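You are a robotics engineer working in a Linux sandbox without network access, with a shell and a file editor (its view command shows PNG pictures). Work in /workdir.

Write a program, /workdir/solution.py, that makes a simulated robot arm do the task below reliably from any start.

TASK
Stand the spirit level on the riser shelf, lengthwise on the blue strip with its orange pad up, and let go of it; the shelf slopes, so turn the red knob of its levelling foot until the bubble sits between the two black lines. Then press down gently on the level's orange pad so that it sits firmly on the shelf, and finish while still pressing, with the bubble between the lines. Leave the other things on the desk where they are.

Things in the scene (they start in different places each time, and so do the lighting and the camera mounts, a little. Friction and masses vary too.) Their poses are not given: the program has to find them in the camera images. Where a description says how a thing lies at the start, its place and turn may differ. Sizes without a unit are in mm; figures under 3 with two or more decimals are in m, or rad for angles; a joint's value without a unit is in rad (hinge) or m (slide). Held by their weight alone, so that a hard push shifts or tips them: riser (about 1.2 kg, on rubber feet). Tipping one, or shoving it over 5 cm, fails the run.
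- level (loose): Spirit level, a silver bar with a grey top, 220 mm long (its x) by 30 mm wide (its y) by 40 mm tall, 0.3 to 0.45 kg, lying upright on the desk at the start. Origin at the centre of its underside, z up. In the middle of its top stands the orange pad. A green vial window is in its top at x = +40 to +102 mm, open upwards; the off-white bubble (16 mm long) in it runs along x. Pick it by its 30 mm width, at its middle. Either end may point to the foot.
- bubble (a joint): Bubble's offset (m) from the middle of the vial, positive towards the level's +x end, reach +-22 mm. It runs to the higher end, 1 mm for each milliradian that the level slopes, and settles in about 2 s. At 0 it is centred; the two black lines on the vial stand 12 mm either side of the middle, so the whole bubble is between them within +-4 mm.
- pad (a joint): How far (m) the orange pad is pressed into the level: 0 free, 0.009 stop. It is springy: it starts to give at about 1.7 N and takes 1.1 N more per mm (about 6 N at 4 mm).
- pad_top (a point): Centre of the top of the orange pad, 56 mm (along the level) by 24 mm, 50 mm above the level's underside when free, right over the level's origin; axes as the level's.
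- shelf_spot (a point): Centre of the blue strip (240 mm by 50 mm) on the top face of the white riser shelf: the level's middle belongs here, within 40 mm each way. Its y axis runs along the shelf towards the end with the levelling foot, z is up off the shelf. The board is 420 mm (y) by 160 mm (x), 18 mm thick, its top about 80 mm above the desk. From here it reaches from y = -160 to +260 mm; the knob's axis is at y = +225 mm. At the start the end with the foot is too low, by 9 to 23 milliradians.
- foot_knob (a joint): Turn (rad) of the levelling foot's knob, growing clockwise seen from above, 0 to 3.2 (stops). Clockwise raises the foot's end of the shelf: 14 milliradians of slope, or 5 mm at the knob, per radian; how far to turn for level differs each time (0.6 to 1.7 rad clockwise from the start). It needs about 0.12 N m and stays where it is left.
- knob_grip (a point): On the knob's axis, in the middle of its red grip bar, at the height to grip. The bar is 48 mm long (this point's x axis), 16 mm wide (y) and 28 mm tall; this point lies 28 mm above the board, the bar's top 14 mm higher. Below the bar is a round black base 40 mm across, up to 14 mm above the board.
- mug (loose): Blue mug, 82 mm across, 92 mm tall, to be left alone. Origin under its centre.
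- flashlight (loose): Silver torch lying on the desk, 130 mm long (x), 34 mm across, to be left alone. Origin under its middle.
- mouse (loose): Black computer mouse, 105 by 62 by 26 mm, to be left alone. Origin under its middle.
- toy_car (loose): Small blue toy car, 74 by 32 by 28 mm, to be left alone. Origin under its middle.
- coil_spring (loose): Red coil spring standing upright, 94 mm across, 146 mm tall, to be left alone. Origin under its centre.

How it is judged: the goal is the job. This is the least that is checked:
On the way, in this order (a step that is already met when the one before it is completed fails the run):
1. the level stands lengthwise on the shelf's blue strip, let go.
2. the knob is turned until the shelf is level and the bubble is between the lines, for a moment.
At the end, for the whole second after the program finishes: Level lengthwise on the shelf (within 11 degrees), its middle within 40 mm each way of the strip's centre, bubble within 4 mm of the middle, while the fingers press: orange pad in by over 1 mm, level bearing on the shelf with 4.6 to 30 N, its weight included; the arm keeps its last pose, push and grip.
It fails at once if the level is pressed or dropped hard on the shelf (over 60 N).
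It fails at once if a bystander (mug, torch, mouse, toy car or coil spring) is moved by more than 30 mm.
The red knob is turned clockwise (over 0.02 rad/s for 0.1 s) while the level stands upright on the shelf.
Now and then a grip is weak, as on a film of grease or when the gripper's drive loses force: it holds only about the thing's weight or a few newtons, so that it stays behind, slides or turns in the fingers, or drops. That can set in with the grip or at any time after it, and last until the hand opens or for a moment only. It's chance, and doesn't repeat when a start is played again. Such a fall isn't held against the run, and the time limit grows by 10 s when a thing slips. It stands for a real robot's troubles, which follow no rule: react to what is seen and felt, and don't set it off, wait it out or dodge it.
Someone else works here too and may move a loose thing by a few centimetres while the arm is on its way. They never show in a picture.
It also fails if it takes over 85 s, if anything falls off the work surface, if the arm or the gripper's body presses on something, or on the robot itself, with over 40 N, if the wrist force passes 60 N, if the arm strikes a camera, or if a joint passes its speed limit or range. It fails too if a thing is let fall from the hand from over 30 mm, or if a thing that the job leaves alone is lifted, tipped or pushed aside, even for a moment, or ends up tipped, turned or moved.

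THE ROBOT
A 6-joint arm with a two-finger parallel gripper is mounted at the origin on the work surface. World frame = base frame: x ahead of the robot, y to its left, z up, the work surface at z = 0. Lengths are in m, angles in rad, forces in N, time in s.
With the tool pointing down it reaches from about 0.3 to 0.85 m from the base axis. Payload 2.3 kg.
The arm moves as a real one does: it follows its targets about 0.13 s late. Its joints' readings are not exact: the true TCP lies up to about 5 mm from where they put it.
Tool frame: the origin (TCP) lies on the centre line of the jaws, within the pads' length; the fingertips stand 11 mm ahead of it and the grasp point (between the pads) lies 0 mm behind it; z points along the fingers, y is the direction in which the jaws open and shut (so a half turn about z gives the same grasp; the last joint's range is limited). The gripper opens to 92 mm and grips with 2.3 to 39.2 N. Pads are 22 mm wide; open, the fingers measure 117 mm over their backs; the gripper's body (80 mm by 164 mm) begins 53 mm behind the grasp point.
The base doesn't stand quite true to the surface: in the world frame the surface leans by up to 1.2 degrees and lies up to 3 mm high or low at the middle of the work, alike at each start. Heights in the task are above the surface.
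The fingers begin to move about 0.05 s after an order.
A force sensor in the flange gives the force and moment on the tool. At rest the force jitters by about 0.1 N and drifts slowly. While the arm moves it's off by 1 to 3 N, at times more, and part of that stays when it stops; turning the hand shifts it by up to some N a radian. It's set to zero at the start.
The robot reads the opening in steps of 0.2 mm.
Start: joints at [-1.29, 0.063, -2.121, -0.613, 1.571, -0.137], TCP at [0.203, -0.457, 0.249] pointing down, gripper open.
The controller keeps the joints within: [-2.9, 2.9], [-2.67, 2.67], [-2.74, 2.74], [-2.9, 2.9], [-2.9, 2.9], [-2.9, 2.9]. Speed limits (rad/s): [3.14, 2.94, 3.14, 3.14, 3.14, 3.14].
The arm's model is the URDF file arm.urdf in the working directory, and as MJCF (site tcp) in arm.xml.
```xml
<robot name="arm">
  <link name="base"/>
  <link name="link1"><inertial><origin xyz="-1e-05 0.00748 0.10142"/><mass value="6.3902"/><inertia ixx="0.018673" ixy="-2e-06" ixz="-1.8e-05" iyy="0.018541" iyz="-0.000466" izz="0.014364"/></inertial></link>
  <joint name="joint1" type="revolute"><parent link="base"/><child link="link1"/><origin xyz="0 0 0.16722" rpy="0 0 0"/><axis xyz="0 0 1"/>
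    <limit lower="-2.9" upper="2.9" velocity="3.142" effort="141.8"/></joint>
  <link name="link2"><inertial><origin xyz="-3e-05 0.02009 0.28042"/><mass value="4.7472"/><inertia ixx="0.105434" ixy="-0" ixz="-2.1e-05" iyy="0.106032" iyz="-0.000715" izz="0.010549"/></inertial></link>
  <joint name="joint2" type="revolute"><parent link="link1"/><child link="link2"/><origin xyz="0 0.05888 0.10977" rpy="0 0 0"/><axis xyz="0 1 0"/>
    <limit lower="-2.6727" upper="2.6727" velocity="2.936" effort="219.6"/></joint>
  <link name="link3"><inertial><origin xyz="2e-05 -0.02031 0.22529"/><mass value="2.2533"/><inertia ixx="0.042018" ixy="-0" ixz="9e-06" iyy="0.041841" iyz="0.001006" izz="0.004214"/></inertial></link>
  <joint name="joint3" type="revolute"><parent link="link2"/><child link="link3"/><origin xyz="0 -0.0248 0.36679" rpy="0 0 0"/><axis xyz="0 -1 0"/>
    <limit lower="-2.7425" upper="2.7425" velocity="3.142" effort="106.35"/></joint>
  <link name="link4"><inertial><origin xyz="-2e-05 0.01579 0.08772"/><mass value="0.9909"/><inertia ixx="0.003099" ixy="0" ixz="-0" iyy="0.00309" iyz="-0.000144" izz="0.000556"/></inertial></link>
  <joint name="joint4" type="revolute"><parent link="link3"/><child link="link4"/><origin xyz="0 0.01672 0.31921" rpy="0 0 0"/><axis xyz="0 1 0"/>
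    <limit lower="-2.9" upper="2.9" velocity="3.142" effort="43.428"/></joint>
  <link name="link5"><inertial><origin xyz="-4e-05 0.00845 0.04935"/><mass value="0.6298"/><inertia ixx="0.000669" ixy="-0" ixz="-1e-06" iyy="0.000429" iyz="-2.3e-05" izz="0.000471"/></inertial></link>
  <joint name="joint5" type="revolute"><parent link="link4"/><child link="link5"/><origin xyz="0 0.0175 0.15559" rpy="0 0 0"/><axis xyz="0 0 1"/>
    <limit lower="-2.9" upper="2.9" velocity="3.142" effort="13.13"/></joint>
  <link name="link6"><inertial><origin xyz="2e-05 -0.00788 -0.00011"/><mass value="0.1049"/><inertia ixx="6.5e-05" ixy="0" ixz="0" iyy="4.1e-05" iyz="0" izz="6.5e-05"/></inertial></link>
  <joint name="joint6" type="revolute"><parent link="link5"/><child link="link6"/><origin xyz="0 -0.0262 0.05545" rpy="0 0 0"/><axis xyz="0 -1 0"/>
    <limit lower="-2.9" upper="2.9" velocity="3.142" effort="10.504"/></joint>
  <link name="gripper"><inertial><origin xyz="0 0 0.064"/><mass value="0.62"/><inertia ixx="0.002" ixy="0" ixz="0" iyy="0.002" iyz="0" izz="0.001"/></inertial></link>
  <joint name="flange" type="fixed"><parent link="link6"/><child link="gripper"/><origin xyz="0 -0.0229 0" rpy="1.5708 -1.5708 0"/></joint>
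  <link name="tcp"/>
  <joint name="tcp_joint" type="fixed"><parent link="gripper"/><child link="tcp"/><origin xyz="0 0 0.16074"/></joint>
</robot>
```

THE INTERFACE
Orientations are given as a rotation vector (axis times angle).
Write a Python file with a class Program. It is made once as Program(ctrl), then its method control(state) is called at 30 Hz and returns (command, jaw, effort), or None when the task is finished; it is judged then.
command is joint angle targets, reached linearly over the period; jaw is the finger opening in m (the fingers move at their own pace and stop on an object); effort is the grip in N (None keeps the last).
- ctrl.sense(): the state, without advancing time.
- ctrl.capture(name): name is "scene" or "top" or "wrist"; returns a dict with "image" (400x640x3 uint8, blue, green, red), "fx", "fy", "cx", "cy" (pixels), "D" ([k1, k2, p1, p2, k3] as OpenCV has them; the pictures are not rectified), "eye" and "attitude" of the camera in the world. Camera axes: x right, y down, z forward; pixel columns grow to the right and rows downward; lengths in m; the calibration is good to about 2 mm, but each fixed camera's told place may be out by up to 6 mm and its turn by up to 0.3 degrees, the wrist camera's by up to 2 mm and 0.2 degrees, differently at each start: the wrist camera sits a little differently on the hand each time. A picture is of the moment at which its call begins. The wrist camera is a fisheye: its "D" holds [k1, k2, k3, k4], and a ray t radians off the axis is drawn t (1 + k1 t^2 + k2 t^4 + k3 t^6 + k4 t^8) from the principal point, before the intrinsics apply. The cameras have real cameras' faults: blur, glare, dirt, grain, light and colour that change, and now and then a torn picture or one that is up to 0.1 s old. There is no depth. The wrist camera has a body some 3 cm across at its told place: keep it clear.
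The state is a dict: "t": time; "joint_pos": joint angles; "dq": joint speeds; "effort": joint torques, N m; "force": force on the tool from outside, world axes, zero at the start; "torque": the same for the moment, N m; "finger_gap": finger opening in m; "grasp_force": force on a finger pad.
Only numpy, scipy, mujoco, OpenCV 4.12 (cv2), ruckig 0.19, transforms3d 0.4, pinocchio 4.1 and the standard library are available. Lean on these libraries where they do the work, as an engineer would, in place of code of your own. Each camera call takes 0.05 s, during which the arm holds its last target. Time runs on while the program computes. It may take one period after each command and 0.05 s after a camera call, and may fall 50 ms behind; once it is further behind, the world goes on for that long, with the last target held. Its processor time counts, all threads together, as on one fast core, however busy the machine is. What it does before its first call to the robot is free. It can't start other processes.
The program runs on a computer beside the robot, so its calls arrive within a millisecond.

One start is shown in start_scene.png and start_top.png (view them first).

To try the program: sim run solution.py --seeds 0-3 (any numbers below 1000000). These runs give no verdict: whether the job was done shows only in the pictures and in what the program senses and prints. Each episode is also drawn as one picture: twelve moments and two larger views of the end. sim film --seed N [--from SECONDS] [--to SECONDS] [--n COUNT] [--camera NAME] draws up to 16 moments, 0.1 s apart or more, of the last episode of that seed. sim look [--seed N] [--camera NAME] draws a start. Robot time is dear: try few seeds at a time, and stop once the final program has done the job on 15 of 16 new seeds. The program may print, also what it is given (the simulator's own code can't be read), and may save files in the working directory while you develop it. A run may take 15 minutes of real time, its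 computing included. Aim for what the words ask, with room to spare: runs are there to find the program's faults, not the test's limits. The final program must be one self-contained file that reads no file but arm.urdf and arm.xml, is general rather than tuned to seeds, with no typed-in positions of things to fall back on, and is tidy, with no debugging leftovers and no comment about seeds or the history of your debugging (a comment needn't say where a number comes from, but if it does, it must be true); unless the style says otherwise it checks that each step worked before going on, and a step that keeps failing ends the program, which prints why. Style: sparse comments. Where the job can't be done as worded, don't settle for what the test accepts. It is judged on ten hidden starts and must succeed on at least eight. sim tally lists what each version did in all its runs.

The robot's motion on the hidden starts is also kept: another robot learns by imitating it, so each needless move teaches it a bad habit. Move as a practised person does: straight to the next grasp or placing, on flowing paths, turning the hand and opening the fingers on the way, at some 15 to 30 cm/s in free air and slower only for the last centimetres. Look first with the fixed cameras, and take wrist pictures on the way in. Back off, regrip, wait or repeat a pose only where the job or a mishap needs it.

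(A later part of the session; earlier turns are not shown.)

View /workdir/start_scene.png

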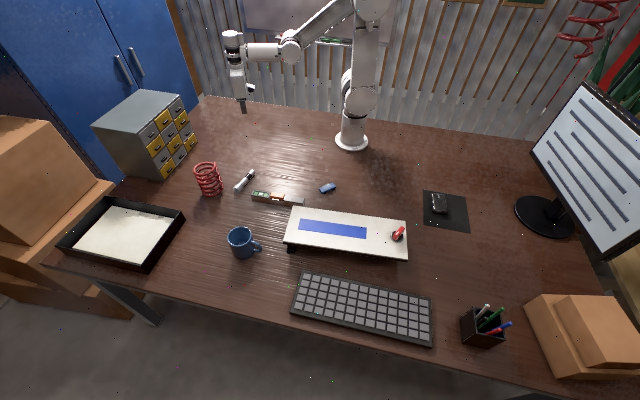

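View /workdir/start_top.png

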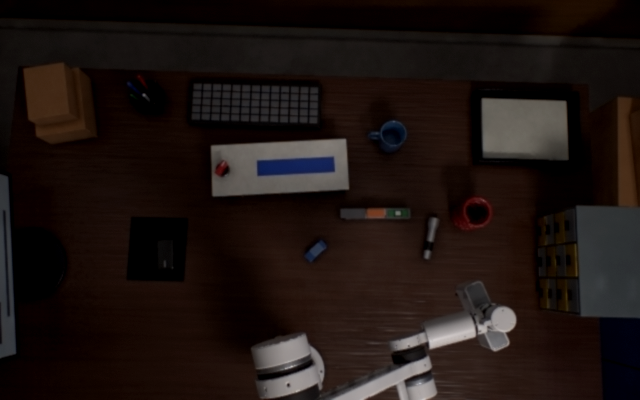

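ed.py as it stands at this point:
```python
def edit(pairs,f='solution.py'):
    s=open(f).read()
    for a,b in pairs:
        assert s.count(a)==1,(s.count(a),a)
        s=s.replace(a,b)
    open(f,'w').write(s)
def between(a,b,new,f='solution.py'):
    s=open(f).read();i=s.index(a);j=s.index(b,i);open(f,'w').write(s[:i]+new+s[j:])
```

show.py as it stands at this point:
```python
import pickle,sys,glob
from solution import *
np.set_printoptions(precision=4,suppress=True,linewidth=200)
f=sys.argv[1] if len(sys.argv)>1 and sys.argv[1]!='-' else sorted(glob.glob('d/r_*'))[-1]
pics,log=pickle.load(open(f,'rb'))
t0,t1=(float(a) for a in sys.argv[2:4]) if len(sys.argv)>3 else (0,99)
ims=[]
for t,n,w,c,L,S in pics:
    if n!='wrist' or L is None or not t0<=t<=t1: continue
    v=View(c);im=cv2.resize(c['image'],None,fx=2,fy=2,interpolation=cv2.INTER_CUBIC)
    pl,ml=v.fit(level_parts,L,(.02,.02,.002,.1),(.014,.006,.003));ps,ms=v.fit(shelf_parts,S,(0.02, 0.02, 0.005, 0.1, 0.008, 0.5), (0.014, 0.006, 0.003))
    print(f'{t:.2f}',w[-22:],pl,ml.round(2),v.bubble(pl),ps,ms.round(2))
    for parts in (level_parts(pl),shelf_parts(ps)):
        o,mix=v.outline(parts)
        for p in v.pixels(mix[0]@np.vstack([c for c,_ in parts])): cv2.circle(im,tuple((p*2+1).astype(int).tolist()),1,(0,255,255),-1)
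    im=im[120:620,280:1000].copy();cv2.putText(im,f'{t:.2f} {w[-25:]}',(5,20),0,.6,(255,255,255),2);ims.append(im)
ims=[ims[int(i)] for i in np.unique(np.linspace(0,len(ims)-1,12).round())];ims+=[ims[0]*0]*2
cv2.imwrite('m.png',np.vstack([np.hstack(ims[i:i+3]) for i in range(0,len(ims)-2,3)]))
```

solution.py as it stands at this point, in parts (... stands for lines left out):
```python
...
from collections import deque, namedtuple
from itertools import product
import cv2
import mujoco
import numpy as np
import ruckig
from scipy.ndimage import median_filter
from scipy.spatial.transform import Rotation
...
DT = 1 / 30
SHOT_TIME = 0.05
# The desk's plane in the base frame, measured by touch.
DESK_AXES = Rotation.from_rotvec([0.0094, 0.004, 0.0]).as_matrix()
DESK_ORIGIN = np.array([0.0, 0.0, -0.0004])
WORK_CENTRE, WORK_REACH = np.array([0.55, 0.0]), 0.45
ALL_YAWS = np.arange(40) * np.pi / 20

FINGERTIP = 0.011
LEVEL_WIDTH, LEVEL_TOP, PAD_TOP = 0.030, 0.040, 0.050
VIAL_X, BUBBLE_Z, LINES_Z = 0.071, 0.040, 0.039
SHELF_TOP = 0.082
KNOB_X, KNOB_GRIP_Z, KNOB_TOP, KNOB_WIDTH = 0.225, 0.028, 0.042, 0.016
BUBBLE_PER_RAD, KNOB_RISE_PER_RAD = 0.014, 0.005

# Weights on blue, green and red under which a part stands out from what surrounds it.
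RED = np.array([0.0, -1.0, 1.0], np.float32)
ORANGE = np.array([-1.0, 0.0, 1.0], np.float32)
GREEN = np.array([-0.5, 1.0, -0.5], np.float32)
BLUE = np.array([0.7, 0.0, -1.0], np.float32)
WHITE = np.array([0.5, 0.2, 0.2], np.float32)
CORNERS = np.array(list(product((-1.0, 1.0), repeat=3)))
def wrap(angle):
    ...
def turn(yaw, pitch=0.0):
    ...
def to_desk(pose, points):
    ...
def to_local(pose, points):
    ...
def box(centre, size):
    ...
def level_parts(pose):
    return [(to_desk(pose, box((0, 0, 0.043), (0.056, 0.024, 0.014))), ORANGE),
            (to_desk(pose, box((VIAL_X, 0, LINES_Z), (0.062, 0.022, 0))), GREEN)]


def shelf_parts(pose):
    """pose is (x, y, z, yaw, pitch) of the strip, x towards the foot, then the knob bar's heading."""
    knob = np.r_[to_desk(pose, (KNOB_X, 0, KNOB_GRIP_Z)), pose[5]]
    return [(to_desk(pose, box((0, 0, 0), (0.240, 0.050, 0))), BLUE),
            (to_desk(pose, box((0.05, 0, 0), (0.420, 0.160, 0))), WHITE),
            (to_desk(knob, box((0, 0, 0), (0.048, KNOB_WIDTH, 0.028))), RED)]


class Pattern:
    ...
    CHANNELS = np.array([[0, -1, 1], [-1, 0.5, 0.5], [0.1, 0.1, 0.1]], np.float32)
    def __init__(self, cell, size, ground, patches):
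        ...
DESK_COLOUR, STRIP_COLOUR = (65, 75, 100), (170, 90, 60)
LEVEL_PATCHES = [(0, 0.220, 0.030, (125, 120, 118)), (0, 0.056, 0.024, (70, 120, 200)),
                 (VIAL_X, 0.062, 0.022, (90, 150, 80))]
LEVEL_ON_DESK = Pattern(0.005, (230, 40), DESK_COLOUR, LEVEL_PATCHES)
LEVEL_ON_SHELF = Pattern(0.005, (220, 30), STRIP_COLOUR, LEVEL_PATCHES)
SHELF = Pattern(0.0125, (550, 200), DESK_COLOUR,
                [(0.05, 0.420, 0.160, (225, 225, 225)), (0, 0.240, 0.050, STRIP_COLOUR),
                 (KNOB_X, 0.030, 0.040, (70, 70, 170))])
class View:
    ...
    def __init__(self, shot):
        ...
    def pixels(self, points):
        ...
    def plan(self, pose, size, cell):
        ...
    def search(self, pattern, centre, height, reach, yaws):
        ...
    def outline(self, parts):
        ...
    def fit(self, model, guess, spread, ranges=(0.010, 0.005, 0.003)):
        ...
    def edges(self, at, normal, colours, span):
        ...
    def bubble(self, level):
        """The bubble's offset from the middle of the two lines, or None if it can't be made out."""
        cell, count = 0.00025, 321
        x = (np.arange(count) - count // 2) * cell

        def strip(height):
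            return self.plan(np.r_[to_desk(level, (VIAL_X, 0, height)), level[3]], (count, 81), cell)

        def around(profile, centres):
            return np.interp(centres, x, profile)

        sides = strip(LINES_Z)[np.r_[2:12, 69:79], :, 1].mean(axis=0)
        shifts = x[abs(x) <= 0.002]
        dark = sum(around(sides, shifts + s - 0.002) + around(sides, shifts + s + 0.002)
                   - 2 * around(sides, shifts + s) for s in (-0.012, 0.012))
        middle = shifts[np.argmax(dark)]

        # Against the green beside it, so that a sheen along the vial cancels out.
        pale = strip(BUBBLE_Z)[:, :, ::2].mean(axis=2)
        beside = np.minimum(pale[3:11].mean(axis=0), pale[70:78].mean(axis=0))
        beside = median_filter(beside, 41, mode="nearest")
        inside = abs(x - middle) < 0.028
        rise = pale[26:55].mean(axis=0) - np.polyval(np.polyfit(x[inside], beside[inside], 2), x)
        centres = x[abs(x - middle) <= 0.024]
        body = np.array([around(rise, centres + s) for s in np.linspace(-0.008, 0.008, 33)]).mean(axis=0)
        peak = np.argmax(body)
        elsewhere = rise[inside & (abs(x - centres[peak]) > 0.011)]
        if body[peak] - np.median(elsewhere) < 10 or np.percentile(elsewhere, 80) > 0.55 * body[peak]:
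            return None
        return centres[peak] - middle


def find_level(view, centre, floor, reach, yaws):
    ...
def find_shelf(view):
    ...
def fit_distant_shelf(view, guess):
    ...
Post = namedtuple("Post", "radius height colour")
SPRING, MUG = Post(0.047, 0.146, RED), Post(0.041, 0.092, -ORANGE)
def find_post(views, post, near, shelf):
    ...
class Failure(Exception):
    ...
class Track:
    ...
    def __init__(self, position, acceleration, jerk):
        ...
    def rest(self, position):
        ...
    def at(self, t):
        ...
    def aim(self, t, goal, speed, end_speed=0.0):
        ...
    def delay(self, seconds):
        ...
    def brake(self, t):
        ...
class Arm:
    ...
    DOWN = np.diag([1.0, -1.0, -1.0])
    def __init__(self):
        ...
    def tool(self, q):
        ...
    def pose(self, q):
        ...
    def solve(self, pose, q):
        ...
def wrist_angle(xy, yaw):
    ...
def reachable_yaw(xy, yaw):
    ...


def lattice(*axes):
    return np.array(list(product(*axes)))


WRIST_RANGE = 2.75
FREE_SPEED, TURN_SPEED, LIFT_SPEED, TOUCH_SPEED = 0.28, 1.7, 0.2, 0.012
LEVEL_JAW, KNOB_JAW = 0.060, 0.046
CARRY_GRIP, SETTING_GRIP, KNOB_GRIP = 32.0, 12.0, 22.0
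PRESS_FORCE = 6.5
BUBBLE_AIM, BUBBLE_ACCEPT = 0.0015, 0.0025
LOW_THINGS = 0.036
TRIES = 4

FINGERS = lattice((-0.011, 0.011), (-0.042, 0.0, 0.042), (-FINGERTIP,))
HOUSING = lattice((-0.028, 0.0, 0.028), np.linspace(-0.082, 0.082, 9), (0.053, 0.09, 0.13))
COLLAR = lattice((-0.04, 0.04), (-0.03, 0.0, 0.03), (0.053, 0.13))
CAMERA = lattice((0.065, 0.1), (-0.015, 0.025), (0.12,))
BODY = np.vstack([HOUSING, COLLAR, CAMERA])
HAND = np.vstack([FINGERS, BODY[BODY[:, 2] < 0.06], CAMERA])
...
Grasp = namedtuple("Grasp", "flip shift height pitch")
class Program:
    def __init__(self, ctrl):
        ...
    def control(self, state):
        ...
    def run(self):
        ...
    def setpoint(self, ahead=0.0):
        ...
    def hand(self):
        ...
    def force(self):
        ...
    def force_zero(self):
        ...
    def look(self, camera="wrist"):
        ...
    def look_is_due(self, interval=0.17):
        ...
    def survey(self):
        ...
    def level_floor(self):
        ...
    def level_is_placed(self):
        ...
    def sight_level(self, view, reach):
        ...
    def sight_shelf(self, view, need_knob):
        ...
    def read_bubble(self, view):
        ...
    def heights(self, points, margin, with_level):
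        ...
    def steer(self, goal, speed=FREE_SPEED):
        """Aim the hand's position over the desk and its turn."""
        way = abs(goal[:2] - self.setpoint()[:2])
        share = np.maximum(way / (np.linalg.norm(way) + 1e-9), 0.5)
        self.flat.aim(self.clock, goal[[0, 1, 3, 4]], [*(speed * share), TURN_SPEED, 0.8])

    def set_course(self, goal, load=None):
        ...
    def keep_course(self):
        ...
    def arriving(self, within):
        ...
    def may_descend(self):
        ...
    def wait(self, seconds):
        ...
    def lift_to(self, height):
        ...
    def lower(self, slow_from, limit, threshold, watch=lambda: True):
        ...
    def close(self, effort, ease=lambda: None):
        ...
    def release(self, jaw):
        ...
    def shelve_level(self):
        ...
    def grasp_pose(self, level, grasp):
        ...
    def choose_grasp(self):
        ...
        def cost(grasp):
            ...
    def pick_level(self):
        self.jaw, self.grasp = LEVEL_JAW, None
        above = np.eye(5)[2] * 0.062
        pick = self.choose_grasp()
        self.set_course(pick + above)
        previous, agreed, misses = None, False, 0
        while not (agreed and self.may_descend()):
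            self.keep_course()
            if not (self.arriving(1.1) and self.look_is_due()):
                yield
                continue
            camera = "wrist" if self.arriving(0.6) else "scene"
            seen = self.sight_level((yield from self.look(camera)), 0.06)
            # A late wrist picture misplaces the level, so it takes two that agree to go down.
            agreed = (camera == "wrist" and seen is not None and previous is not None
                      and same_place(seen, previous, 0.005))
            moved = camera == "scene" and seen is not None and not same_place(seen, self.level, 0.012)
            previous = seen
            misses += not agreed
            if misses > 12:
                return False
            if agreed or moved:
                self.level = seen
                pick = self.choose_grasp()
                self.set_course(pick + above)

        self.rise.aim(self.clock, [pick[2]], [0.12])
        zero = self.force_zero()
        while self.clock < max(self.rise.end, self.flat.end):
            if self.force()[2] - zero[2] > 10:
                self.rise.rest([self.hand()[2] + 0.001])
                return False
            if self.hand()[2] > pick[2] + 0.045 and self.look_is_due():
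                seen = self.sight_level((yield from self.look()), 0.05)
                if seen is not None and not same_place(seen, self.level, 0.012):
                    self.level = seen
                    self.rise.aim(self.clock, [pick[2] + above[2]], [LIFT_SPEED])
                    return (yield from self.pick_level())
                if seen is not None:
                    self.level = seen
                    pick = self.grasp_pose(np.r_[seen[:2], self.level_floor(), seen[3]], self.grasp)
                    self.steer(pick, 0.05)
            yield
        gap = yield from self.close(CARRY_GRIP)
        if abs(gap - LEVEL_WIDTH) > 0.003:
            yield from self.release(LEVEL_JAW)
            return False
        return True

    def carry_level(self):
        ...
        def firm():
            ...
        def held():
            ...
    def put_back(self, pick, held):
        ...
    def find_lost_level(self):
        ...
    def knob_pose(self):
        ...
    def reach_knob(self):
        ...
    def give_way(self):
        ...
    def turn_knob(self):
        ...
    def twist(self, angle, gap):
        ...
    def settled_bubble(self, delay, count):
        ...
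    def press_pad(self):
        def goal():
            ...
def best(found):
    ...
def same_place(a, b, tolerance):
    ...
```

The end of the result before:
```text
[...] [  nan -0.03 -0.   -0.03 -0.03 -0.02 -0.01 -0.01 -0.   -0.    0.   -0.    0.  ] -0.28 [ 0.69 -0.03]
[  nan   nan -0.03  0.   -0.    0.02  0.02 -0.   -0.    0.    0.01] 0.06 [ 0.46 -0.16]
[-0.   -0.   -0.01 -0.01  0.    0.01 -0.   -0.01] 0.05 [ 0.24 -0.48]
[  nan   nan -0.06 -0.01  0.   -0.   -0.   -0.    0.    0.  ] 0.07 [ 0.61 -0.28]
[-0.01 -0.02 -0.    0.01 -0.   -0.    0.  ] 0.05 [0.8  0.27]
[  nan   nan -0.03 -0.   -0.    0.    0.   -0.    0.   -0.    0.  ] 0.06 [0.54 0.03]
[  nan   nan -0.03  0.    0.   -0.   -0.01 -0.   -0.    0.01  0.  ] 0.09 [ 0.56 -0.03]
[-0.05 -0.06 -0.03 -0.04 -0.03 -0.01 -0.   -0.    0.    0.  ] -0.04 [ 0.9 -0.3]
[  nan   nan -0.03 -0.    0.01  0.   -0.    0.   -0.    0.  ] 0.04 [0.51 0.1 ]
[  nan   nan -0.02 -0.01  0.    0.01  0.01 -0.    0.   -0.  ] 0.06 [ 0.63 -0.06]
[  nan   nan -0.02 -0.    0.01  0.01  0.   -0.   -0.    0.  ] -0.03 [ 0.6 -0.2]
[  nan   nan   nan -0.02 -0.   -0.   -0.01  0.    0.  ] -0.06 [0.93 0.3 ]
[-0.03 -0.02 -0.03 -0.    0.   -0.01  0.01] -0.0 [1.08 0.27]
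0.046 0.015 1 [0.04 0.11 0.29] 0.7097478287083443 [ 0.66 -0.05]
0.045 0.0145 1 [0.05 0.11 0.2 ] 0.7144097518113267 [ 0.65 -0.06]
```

```bash
cd /workdir; python - <<'E'
from ed import *
edit([("VIAL_X, BUBBLE_Z, LINES_Z = 0.071, 0.040, 0.039","VIAL_X, VIAL_Z, LINES_Z = 0.071, 0.039, 0.0373"),
("(VIAL_X, 0, LINES_Z), (0.062","(VIAL_X, 0, VIAL_Z), (0.062"),("strip(BUBBLE_Z)","strip(VIAL_Z)"),
("(0.048, KNOB_WIDTH, 0.028)","(0.0455, 0.015, 0.028)"),
("LEVEL_WIDTH, LEVEL_TOP, PAD_TOP = 0.030, 0.040, 0.050","LEVEL_WIDTH, PAD_TOP = 0.030, 0.050"),
("0.28, 1.7, 0.2, 0.012","0.28, 1.6, 0.2, 0.012"),
("""        self.flat.aim(self.clock, goal[[0, 1, 3, 4]], [*(speed * share), TURN_SPEED, 0.8])""",
"""        # A tilted hand needs more of the wrist joints for the same turn.
        turn_speed = TURN_SPEED * np.cos(max(abs(goal[4]), abs(self.setpoint()[4]))) ** 1.5
        self.flat.aim(self.clock, goal[[0, 1, 3, 4]], [*(speed * share), turn_speed, 0.6])"""),
("BUBBLE_AIM, BUBBLE_ACCEPT = 0.0015, 0.0025","BUBBLE_AIM, BUBBLE_ACCEPT = 0.0018, 0.0028"),
])
E
cat > t7.py <<'E'
import pickle,glob,sys
from solution import *
np.set_printoptions(precision=4,suppress=True,linewidth=220)
for f in sorted(glob.glob('d/r_*'))[1:]:
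    pics,log=pickle.load(open(f,'rb'));print(f)
    F=[p[4] for p in pics if 'carry' in p[2]]
    if not F: continue
    for t,n,w,c,L,S in pics:
        if 'pick' in w:
            v=View(c);sc=v.search(LEVEL_ON_DESK,L,.044,.06,L[3]+np.arange(-3,4)*.15)[0];s,p=find_level(v,L,0,.06,L[3]+np.arange(-3,4)*.15)
            print(f'  {t:.2f} {n} ncc {sc:.2f} score {s:.2f}',(to_local(F[0],p[:3])*1000).round(1)[:2],round(wrap(p[3]-F[0][3]),3))
E
python t7.py; python show.py d/r_1799223419.701.pkl 0 5 >/dev/null
```

View /workdir/m.png

```text
d/r_1799223272.768.pkl
d/r_1799223272.863.pkl
  1.56 scene ncc 0.55 score 0.45 [6.7 3.9] 0.016
  1.84 scene ncc 0.54 score 0.43 [6.8 4. ] 0.015
  2.12 wrist ncc 0.91 score 0.81 [-1.3 -1.7] 0.025
  2.41 wrist ncc 0.89 score 0.80 [-0.3  0.2] -0.005
  2.69 wrist ncc 0.92 score 0.71 [-1.4  0.1] -0.002
  2.98 wrist ncc 0.83 score 0.45 [0. 0.] 0.0
d/r_1799223272.956.pkl
  0.81 scene ncc 0.83 score 0.73 [-0.4 -0.2] 0.014
  1.09 scene ncc 0.83 score 0.71 [-0.5 -0.3] 0.016
  1.38 wrist ncc 0.88 score 0.74 [0.3 0.4] 0.007
  1.66 wrist ncc 0.92 score 0.84 [-0.9  0.6] -0.001
  1.94 wrist ncc 0.93 score 0.72 [-0.  0.] 0.001
  2.23 wrist ncc 0.92 score 0.71 [0. 0.] 0.0
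d/r_1799223273.052.pkl
  1.35 scene ncc 0.84 score 0.83 [-13.6 -23.3] -0.005
  1.63 scene ncc 0.85 score 0.79 [3.  3.6] -0.007
  1.92 wrist ncc 0.91 score 0.79 [-1.8 -1.5] 0.024
  2.20 wrist ncc 0.92 score 0.88 [-0.5  0.1] -0.002
  2.48 wrist ncc 0.93 score 0.79 [-0.6 -0. ] -0.0
  2.77 wrist ncc 0.82 score 0.48 [0. 0.] 0.0
d/r_1799223282.045.pkl
  1.20 scene ncc 0.83 score 0.80 [-2.6 -1.1] 0.02
  1.48 scene ncc 0.85 score 0.78 [-2.7 -0.9] 0.014
  1.77 wrist ncc 0.68 score 0.49 [-0.4  1.4] -0.013
  2.05 wrist ncc 0.93 score 0.83 [ 0.1 -0.1] 0.004
  2.33 wrist ncc 0.93 score 0.80 [ 0.1 -0.1] 0.001
  2.62 wrist ncc 0.91 score 0.80 [0. 0.] 0.0
d/r_1799223311.393.pkl
  0.93 scene ncc 0.84 score 0.71 [-0.8  0.3] -0.001
  1.22 scene ncc 0.84 score 0.71 [-0.8  0.2] 0.0
  1.50 wrist ncc 0.92 score 0.79 [-1.8 -1.4] 0.022
  1.78 wrist ncc 0.90 score 0.89 [ 0.2 -0.5] 0.005
  2.07 wrist ncc 0.87 score 0.77 [ 0.1 -0.2] -0.001
  2.35 wrist ncc 0.80 score 0.53 [0. 0.] 0.0
d/r_1799223419.701.pkl
  1.61 scene ncc 0.86 score 0.64 [ 22.7 -10.9] 0.01
  1.89 scene ncc 0.85 score 0.63 [ 22.6 -11. ] 0.011
  2.17 wrist ncc 0.91 score 0.79 [-1.8  0.1] 0.007
  2.46 wrist ncc 0.92 score 0.91 [-0.2  0.2] -0.001
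  2.81 scene ncc 0.77 score 0.46 [-8.1  4.9] 0.012
  3.09 scene ncc 0.73 score 0.40 [-8.6  0.7] 0.068
  3.38 wrist ncc 0.83 score 0.64 [0.3 0.1] 0.0
  3.66 wrist ncc 0.81 score 0.55 [0.3 0.1] 0.002
  3.94 wrist ncc 0.80 score 0.49 [0. 0.] 0.0
d/r_1799223419.874.pkl
  0.99 scene ncc 0.84 score 0.80 [ 1.9 -3.8] 0.017
  1.27 scene ncc 0.84 score 0.80 [ 1.8 -3.7] 0.017
  1.56 wrist ncc 0.87 score 0.69 [ 1.2 -0.5] 0.017
  1.84 wrist ncc 0.91 score 0.81 [0.3 1. ] -0.002
  2.12 wrist ncc 0.91 score 0.77 [-0.1  0.2] -0.002
  2.41 wrist ncc 0.90 score 0.74 [0. 0.] 0.0
d/r_1799223420.040.pkl
  1.25 scene ncc 0.81 score 0.74 [-3.4  2.1] -0.028
  1.53 scene ncc 0.81 score 0.72 [-3.5  2. ] -0.027
  1.82 wrist ncc 0.83 score 0.51 [-0.4 -1.5] 0.026
  2.10 wrist ncc 0.84 score 0.63 [ 0.1 -0.4] 0.008
  2.38 wrist ncc 0.78 score 0.47 [ 0.2 -0.2] 0.001
  2.67 wrist ncc 0.80 score 0.46 [0. 0.] 0.0
d/r_1799223463.004.pkl
  1.48 scene ncc 0.84 score 0.78 [1.6 7.1] -0.008
  1.76 scene ncc 0.85 score 0.81 [1.6 7. ] -0.007
  2.04 wrist ncc 0.78 score 0.48 [-0.4 -0.2] 0.017
  2.33 wrist ncc 0.85 score 0.73 [-0.8 -0. ] 0.005
  2.61 wrist ncc 0.88 score 0.72 [-0.9  0.2] -0.002
  2.89 wrist ncc 0.83 score 0.53 [0. 0.] 0.0
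d/r_1799223466.503.pkl
  1.47 scene ncc 0.78 score 0.74 [-26.6 -10.1] -0.021
  1.75 scene ncc 0.77 score 0.75 [-4.1  3.1] -0.006
  2.03 wrist ncc 0.71 score 0.23 [-1.7  1.6] 0.142
  2.32 wrist ncc 0.89 score 0.79 [-1.3  0.1] 0.003
  2.60 wrist ncc 0.85 score 0.66 [-0.2  0.1] -0.001
  2.88 wrist ncc 0.82 score 0.54 [-0.4  0. ] 0.0
  3.17 wrist ncc 0.77 score 0.43 [0. 0.] 0.0
d/r_1799223468.616.pkl
  1.20 scene ncc 0.83 score 0.82 [0.7 4. ] 0.011
  1.48 scene ncc 0.83 score 0.82 [0.7 4. ] 0.01
  1.77 wrist ncc 0.91 score 0.71 [-1.4 -0.6] 0.021
  2.05 wrist ncc 0.92 score 0.92 [-0.   0.1] -0.001
  2.33 wrist ncc 0.85 score 0.71 [-0.3 -0.1] 0.001
  2.62 wrist ncc 0.82 score 0.56 [0. 0.] 0.0
d/r_1799223480.056.pkl
  1.13 scene ncc 0.84 score 0.76 [ 0.6 -6.5] 0.003
  1.42 scene ncc 0.84 score 0.77 [ 0.6 -6.5] 0.003
  1.70 wrist ncc 0.82 score 0.55 [-0.7 -0.5] 0.006
  1.98 wrist ncc 0.92 score 0.72 [ 0.  -0.1] -0.001
  2.27 wrist ncc 0.92 score 0.72 [ 0.1 -0.1] 0.0
  2.55 wrist ncc 0.90 score 0.71 [0. 0.] 0.0
```

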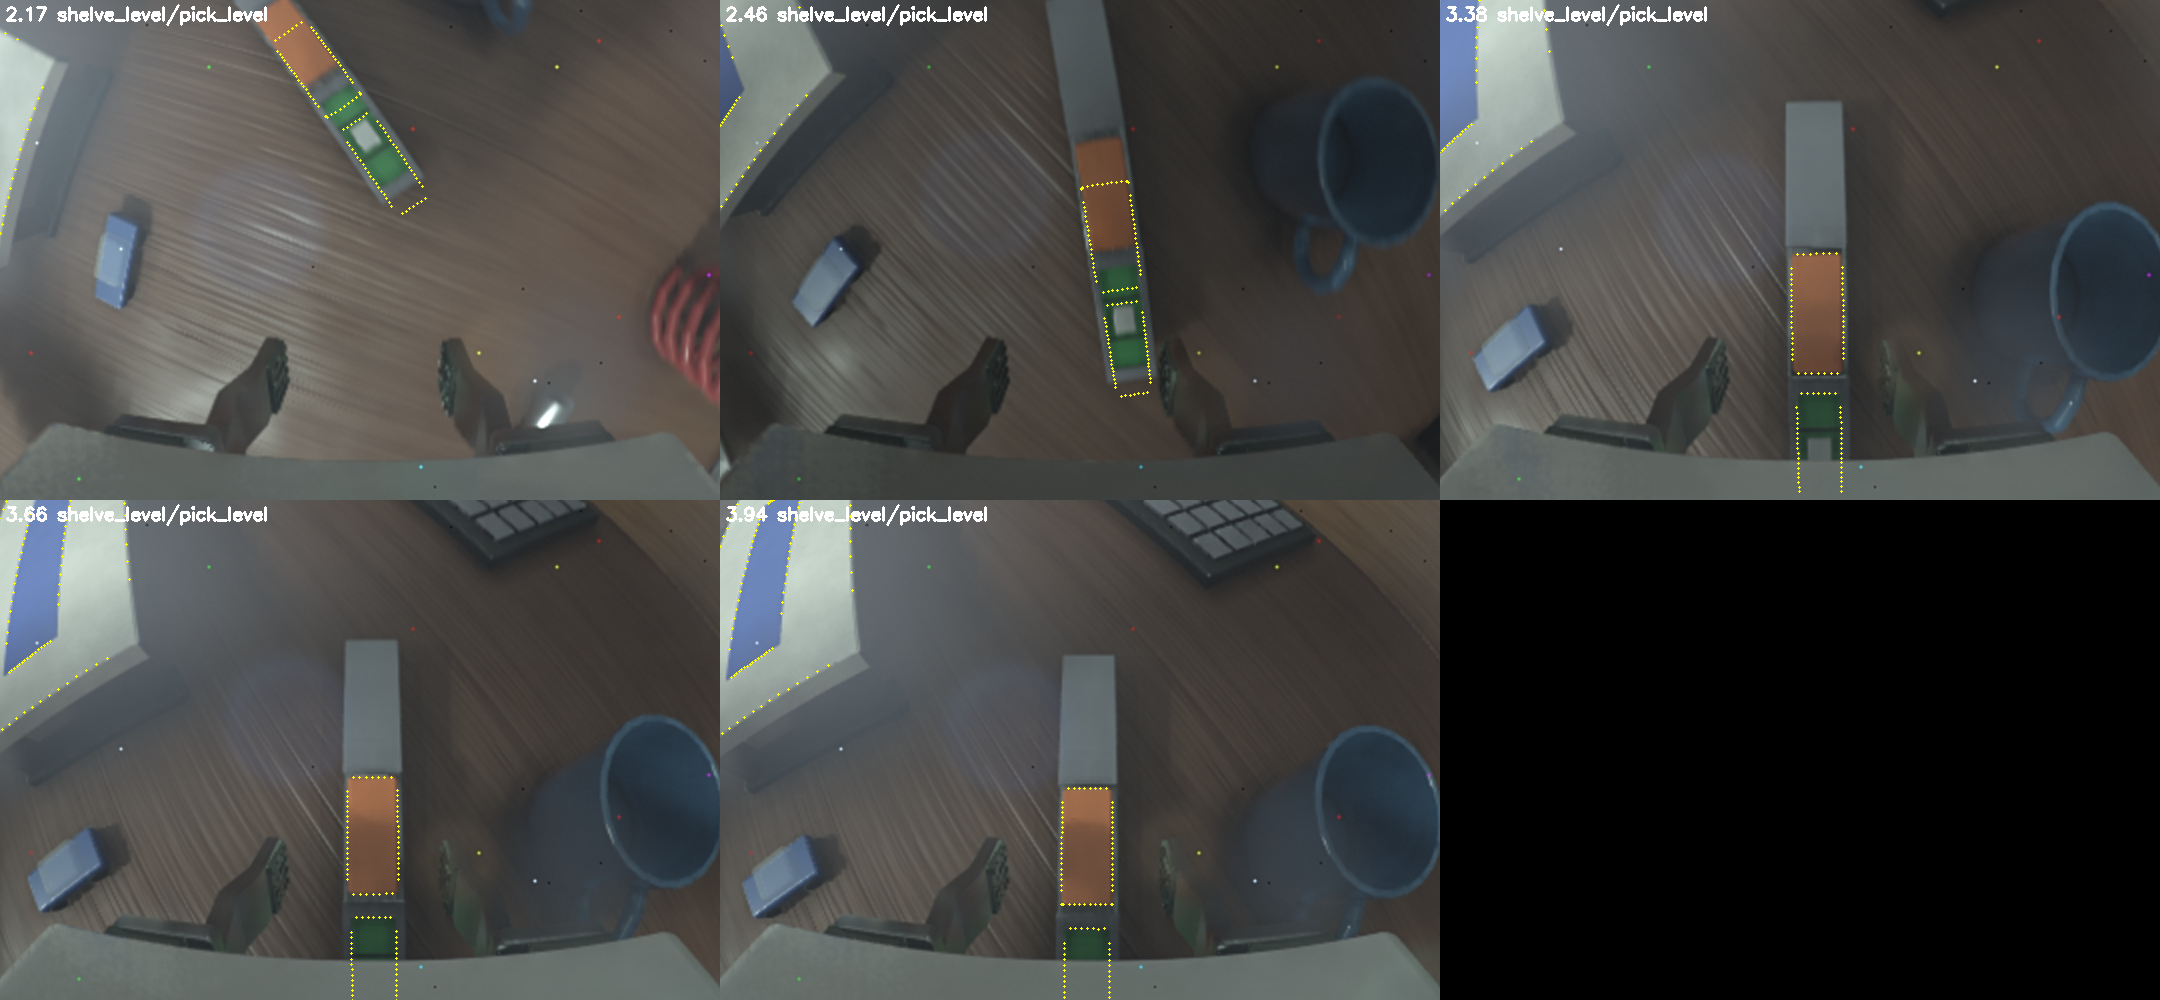

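```bash
cd /workdir; python - <<'E'
from ed import *
edit([("""        previous, agreed, misses = None, False, 0
        while not (agreed and self.may_descend()):""","""        camera, previous, agreed, misses = "scene", None, False, 0
        while not (agreed and self.may_descend()):"""),
("""camera = "wrist" if self.arriving(0.6) else "scene\"""","""camera = "wrist" if self.arriving(0.6) else camera"""),
("""moved = camera == "scene" and seen is not None""","""moved = seen is not None"""),
])
E
cat > inj.py <<'E'

_Q=Program
class Program(_Q):
    t0=None;over=False
    def control(s,st):
        r=super().control(st)
        if r is None or s.over: return r
        q,j,e=r
        if s.t0 is None and PHASE in s.last: s.t0=st['t']
        if s.t0 is not None:
            if j>0: s.over=True;return r
            if DELAY<=st['t']-s.t0<DELAY+DUR:
                if KIND=='weak': e=2.3
                else: j=.0315
        return q,j,e
E
inj(){ (cat solution.py devtail.py; echo "PHASE,KIND,DELAY,DUR='$2','$3',$4,$5"; cat inj.py) > inj_$1.py; sim run inj_$1.py --seeds $1 > inj_$1.txt; }
inj 30 pick_level/close weak 0 99 & inj 31 carry_level drop 1.0 0.3 & inj 32 turn_knob/close weak 0 99 & inj 33 carry_level drop 0.05 0.5; wait; cat inj_3[0-3].txt | grep -v bubble\ [-0-9]
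```

```text
seed 30: ran (18.67 s, 0.4 s of it while the program computed)
  peaks (forces smoothed over 0.04 s; joint_speed as a share of its limit): {'wrist_N': 6.55, 'joint_speed': 0.7}
  printed:
    d/r_1799223621.786273.pkl
    0.00 survey [ 0.2017 -0.4542  0.2544 -1.153  -0.0087] F[0. 0. 0.] gap 91.9
    0.20 shelve_level/pick_level [ 0.2018 -0.4542  0.2544 -1.153  -0.0087] F[ 0.1 -0.1 -0.1] gap 91.9
    3.38 shelve_level/pick_level/close [ 0.4171 -0.1292  0.0249  0.895   0.0018] F[ 0.2 -1.9 -0.3] gap 60.1
    3.78 shelve_level/carry_level [ 0.42   -0.1315  0.0271  0.8928 -0.0005] F[-0.6 -1.6 -0. ] gap 29.9
    6.02 shelve_level/carry_level/lower [ 0.5778 -0.0066  0.1335 -1.2514 -0.0007] F[-0.7  0.5 -2.9] gap 29.9
    6.92 shelve_level/carry_level [ 0.6046  0.0177  0.1128 -1.5394 -0.0004] F[-2.3  0.2  3.4] gap 29.9
    7.02 shelve_level/carry_level/release [ 0.605   0.0177  0.1124 -1.5393 -0.0005] F[-1.   0.5  4.3] gap 29.9
    7.15 reach_knob [ 0.6047  0.0178  0.1121 -1.5392 -0.0002] F[-0.7  1.2 -0.3] gap 36.2
    9.17 turn_knob [ 0.5961  0.2437  0.1462 -0.6405  0.0019] F[-1.7 -1.2  0.1] gap 46.0
    9.97 turn_knob/close [ 0.5927  0.2422  0.1055 -0.4947  0.0037] F[-0.9  0.1 -0.1] gap 46.0
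    10.37 turn_knob/twist [ 0.5937  0.2418  0.1069 -0.4933 -0.0017] F[-3.8 -5.5  1.2] gap 16.1
    12.40 turn_knob/settled_bubble [ 0.5938  0.2414  0.114  -1.8465 -0.001 ] F[ 2.8 -4.7 -0.4] gap 15.9
    13.50 turn_knob/release [ 0.5938  0.2414  0.114  -1.8505 -0.0007] F[ 2.3 -4.3 -0.7] gap 15.9
    13.68 press_pad [ 0.5933  0.2422  0.1137 -1.8509  0.0019] F[ 0.4  0.8 -0.6] gap 22.1
    15.52 press_pad/lower [ 0.6048  0.0339  0.1626  0.0475 -0.0031] F[-2.5 -1.8 -0.5] gap 0.4
    16.55 press_pad/settled_bubble [ 0.6054  0.0184  0.143   0.2156 -0.002 ] F[-2.8 -0.5  5.4] gap 0.4
    Pressing with 6.5 N, bubble at +0.0 mm
    17.32  [ 0.6054  0.0184  0.1421  0.2156 -0.0018] F[-2.2 -0.6  6.4] gap 0.4
    level [0.6037 0.0184 0.0815 1.614 ] shelf [ 0.6012  0.017   0.084   1.6043  0.0022 -1.8508] Grasp(flip=3.141592653589793, shift=np.float64(0.0), height=0.026, pitch=np.float64(0.0))
seed 30 drawn, picture: /workdir/pics/film_24_30.png
1 run
seed 31: ran (9.82 s, 1.44 s of it while the program computed)
  peaks (forces smoothed over 0.04 s; joint_speed as a share of its limit): {'wrist_N': 5.16, 'joint_speed': 0.59}; upsets: ['level was moved 18 mm at 1.8 s']
  printed:
    d/r_1799223622.132497.pkl
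    0.00 survey [ 0.2017 -0.4541  0.2544 -1.153  -0.0085] F[0. 0. 0.] gap 91.9
    0.20 shelve_level/pick_level [ 0.2017 -0.4542  0.2544 -1.153  -0.0086] F[-0.1  0.   0.2] gap 91.9
    3.73 shelve_level/pick_level/close [ 0.552  -0.2458  0.0246 -2.7226 -0.0031] F[ 1.  -2.6 -0. ] gap 60.1
    4.13 shelve_level/carry_level [ 0.5536 -0.2466  0.0267 -2.7224  0.0008] F[ 0.2 -3.2  0.3] gap 29.7
    5.75 shelve_level/find_lost_level/lift_to [ 0.519   0.011   0.1357 -2.0065  0.0012] F[ 1.  -0.8  0.4] gap 6.6
    6.68 shelve_level/find_lost_level [ 0.5094  0.1392  0.252  -1.7576  0.0029] F[ 0.3 -1.1 -0.3] gap 60.1
    Stopped: the level is not standing upright anywhere in sight
    8.19  [ 0.5084  0.1389  0.25   -1.7583  0.    ] F[ 1.2 -1.  -0.2] gap 60.1
    level [ 0.5533 -0.2465 -0.0003  0.4192] shelf [ 0.494   0.1348  0.0826  1.5465  0.0142 -0.4242] Grasp(flip=3.141592653589793, shift=np.float64(0.0), height=0.026, pitch=np.float64(0.0))
seed 31 drawn, picture: /workdir/pics/film_26_31.png
1 run
seed 32: ran (21.33 s, 0.25 s of it while the program computed)
  peaks (forces smoothed over 0.04 s; joint_speed as a share of its limit): {'wrist_N': 10.72, 'joint_speed': 0.71}
  printed:
    d/r_1799223621.981780.pkl
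    0.00 survey [ 0.2018 -0.4542  0.2544 -1.153  -0.0087] F[0. 0. 0.] gap 91.9
    0.20 shelve_level/pick_level [ 0.2018 -0.4541  0.2544 -1.153  -0.0086] F[ 0.1  0.  -0.2] gap 91.9
    3.42 shelve_level/pick_level/close [ 0.4821 -0.2835  0.0247 -1.5199  0.0043] F[-1.1  0.1 -0.2] gap 60.1
    3.82 shelve_level/carry_level [ 0.4838 -0.2846  0.0266 -1.52   -0.0005] F[-0.6 -0.5 -0.7] gap 29.7
    5.98 shelve_level/carry_level/lower [ 0.4611  0.1345  0.1352 -1.6377  0.0009] F[-0.2  2.9 -3.7] gap 29.7
    7.22 shelve_level/carry_level [ 0.459   0.1864  0.1089 -1.6536  0.0005] F[-3.2 -0.6  5.7] gap 29.9
    7.32 shelve_level/carry_level/release [ 0.4596  0.1865  0.1089 -1.6535  0.0013] F[-4.5 -1.1 10.9] gap 29.9
    7.45 reach_knob [ 0.4593  0.1864  0.1085 -1.6536  0.001 ] F[-1.9 -0.3 -0.2] gap 36.2
    9.37 turn_knob [ 0.4752  0.4095  0.1472 -0.5728  0.0011] F[ 0.6 -0.9  0.3] gap 46.0
    10.23 turn_knob/close [ 0.4786  0.4041  0.1071 -0.5498  0.0005] F[ 0.7 -0.  -0.1] gap 46.0
    10.63 turn_knob/twist [ 0.4787  0.4038  0.1078 -0.5508 -0.0012] F[-1.5 -4.2  1.9] gap 18.1
    11.80 turn_knob/release [ 0.4789  0.402   0.1097 -1.1033 -0.0028] F[ 0.7 -5.8 -2.3] gap 24.5
    11.97 reach_knob [ 0.4787  0.4027  0.1103 -1.1057  0.0007] F[-0.3 -0.6 -0.8] gap 30.8
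    12.40 turn_knob [ 0.4786  0.4037  0.1263 -1.0601  0.0003] F[-0.4 -0.1  0.4] gap 46.0
    13.20 turn_knob/close [ 0.4784  0.4028  0.1086 -0.8534  0.0007] F[ 0.7 -0.5 -0.2] gap 46.0
    13.60 turn_knob/twist [ 0.4792  0.4027  0.1097 -0.8528 -0.0013] F[-3.1 -3.7  3.1] gap 15.9
    15.10 turn_knob/settled_bubble [ 0.4782  0.4019  0.1143 -1.7155  0.0007] F[-3.2 -2.4  0.8] gap 15.9
    16.20 turn_knob/release [ 0.4779  0.4019  0.1142 -1.7189  0.0007] F[-0.2  0.1  1.1] gap 15.9
    16.38 press_pad [ 0.4774  0.4017  0.1137 -1.7197 -0.0002] F[-0.9  0.2 -0.8] gap 22.1
    18.08 press_pad/lower [ 0.4625  0.2     0.1628 -0.0658 -0.0021] F[ 1.8  0.2 -0.3] gap 0.4
    19.22 press_pad/settled_bubble [ 0.4611  0.1844  0.1421  0.0969 -0.0015] F[-0.6  0.5  5.5] gap 0.4
    Pressing with 6.8 N, bubble at -0.5 mm
    19.98  [ 0.4611  0.1844  0.1411  0.0969 -0.0012] F[0.  1.1 6.8] gap 0.4
    level [0.4615 0.1849 0.0818 1.5231] shelf [ 0.4588  0.1787  0.0847  1.4803  0.0022 -1.7189] Grasp(flip=3.141592653589793, shift=np.float64(0.0), height=0.026, pitch=np.float64(0.0))
seed 32 drawn, picture: /workdir/pics/film_27_32.png
1 run
seed 33: ran (23.04 s, 0.46 s of it while the program computed)
  peaks (forces smoothed over 0.04 s; joint_speed as a share of its limit): {'wrist_N': 8.78, 'joint_speed': 0.69}; upsets: ['level was moved 18 mm at 1.9 s']
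  printed:
    d/r_1799223622.040972.pkl
    0.00 survey [ 0.2018 -0.4542  0.2544 -1.1529 -0.0086] F[0. 0. 0.] gap 91.9
    0.20 shelve_level/pick_level [ 0.2017 -0.4541  0.2544 -1.153  -0.0086] F[ 0.1  0.1 -0.1] gap 91.9
    3.31 shelve_level/pick_level/close [ 0.5621 -0.23    0.033  -0.842   0.0057] F[-0.  -0.3 -0.7] gap 60.1
    3.71 shelve_level/carry_level [ 0.564  -0.231   0.0346 -0.8418 -0.0009] F[-0.5  0.1 -0.5] gap 29.7
    4.41 shelve_level/carry_level/put_back/lower [ 0.5637 -0.2312  0.1046 -0.8424 -0.0018] F[-1.2 -0.7  0.2] gap 25.3
    4.51 shelve_level/carry_level/put_back/release [ 0.5642 -0.2313  0.1235 -0.8466 -0.0047] F[-0.2  0.   1.2] gap 13.1
    4.71 shelve_level/find_lost_level/lift_to [ 0.5646 -0.2312  0.1432 -0.8491 -0.0064] F[-0.1 -0.  -0.2] gap 20.7
    5.67 shelve_level/find_lost_level [ 0.5649 -0.2297  0.2507 -0.8476 -0.0045] F[-0.5 -0.9 -0.3] gap 60.1
    5.94 shelve_level/pick_level [ 0.5639 -0.2291  0.2492 -0.8473  0.0015] F[-0.  -0.8 -0. ] gap 60.1
    8.18 shelve_level/pick_level/close [ 0.5631 -0.2297  0.0334 -0.8438  0.0053] F[-0.6 -0.7 -0.6] gap 60.1
    8.57 shelve_level/carry_level [ 0.5649 -0.2305  0.0347 -0.8434 -0.0012] F[-1.3 -0.8 -0.3] gap 29.7
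    10.21 shelve_level/carry_level/lower [ 0.6101 -0.0531  0.1433 -1.4585 -0.0002] F[ 0.5  2.5 -5.5] gap 29.7
    11.41 shelve_level/carry_level [ 0.6301  0.0019  0.1173 -1.6812  0.    ] F[-2.1  0.7  3.5] gap 29.9
    11.51 shelve_level/carry_level/release [ 0.6306  0.0019  0.1172 -1.681  -0.    ] F[-2.5 -0.   6.3] gap 29.9
    11.64 reach_knob [ 0.6304  0.0019  0.117  -1.681  -0.    ] F[-0.4  0.  -0.7] gap 36.2
    13.19 turn_knob [ 0.6541  0.2191  0.1545 -0.6682 -0.0033] F[ 0.1 -0.7  1.2] gap 46.0
    14.14 turn_knob/close [ 0.6538  0.2258  0.1061 -0.6005  0.001 ] F[-1.1 -0.7  0.6] gap 46.0
    14.54 turn_knob/twist [ 0.6541  0.2251  0.1067 -0.6008 -0.0007] F[-5.1 -3.8  1.8] gap 16.1
    16.71 turn_knob/settled_bubble [ 0.6511  0.2235  0.114  -2.0519 -0.0003] F[-4.2 -1.4 -0.1] gap 15.9
    17.77 turn_knob/release [ 0.651   0.2235  0.114  -2.0545 -0.0003] F[-4.1 -1.6 -0.7] gap 15.9
    17.96 press_pad [ 0.6511  0.2236  0.1141 -2.0553  0.0003] F[ 0.4  0.3 -1.4] gap 22.1
    19.82 press_pad/lower [ 0.6337  0.016   0.1634 -0.1002 -0.0032] F[-1.  -2.   0.2] gap 0.4
    20.93 press_pad/settled_bubble [ 0.6338  0.0039  0.1428  0.0702 -0.0019] F[-2.6  0.1  6. ] gap 0.4
    Pressing with 6.5 N, bubble at +1.0 mm
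    21.69  [ 0.6338  0.0039  0.1419  0.0702 -0.0018] F[-2.4 -0.2  6.5] gap 0.4
    level [0.6321 0.0054 0.0814 1.4709] shelf [ 0.6271  0.0018  0.0847  1.4505  0.001  -2.0557] Grasp(flip=3.141592653589793, shift=np.float64(0.0), height=0.034, pitch=np.float64(0.0))
seed 33 drawn, picture: /workdir/pics/film_25_33.png
1 run
```

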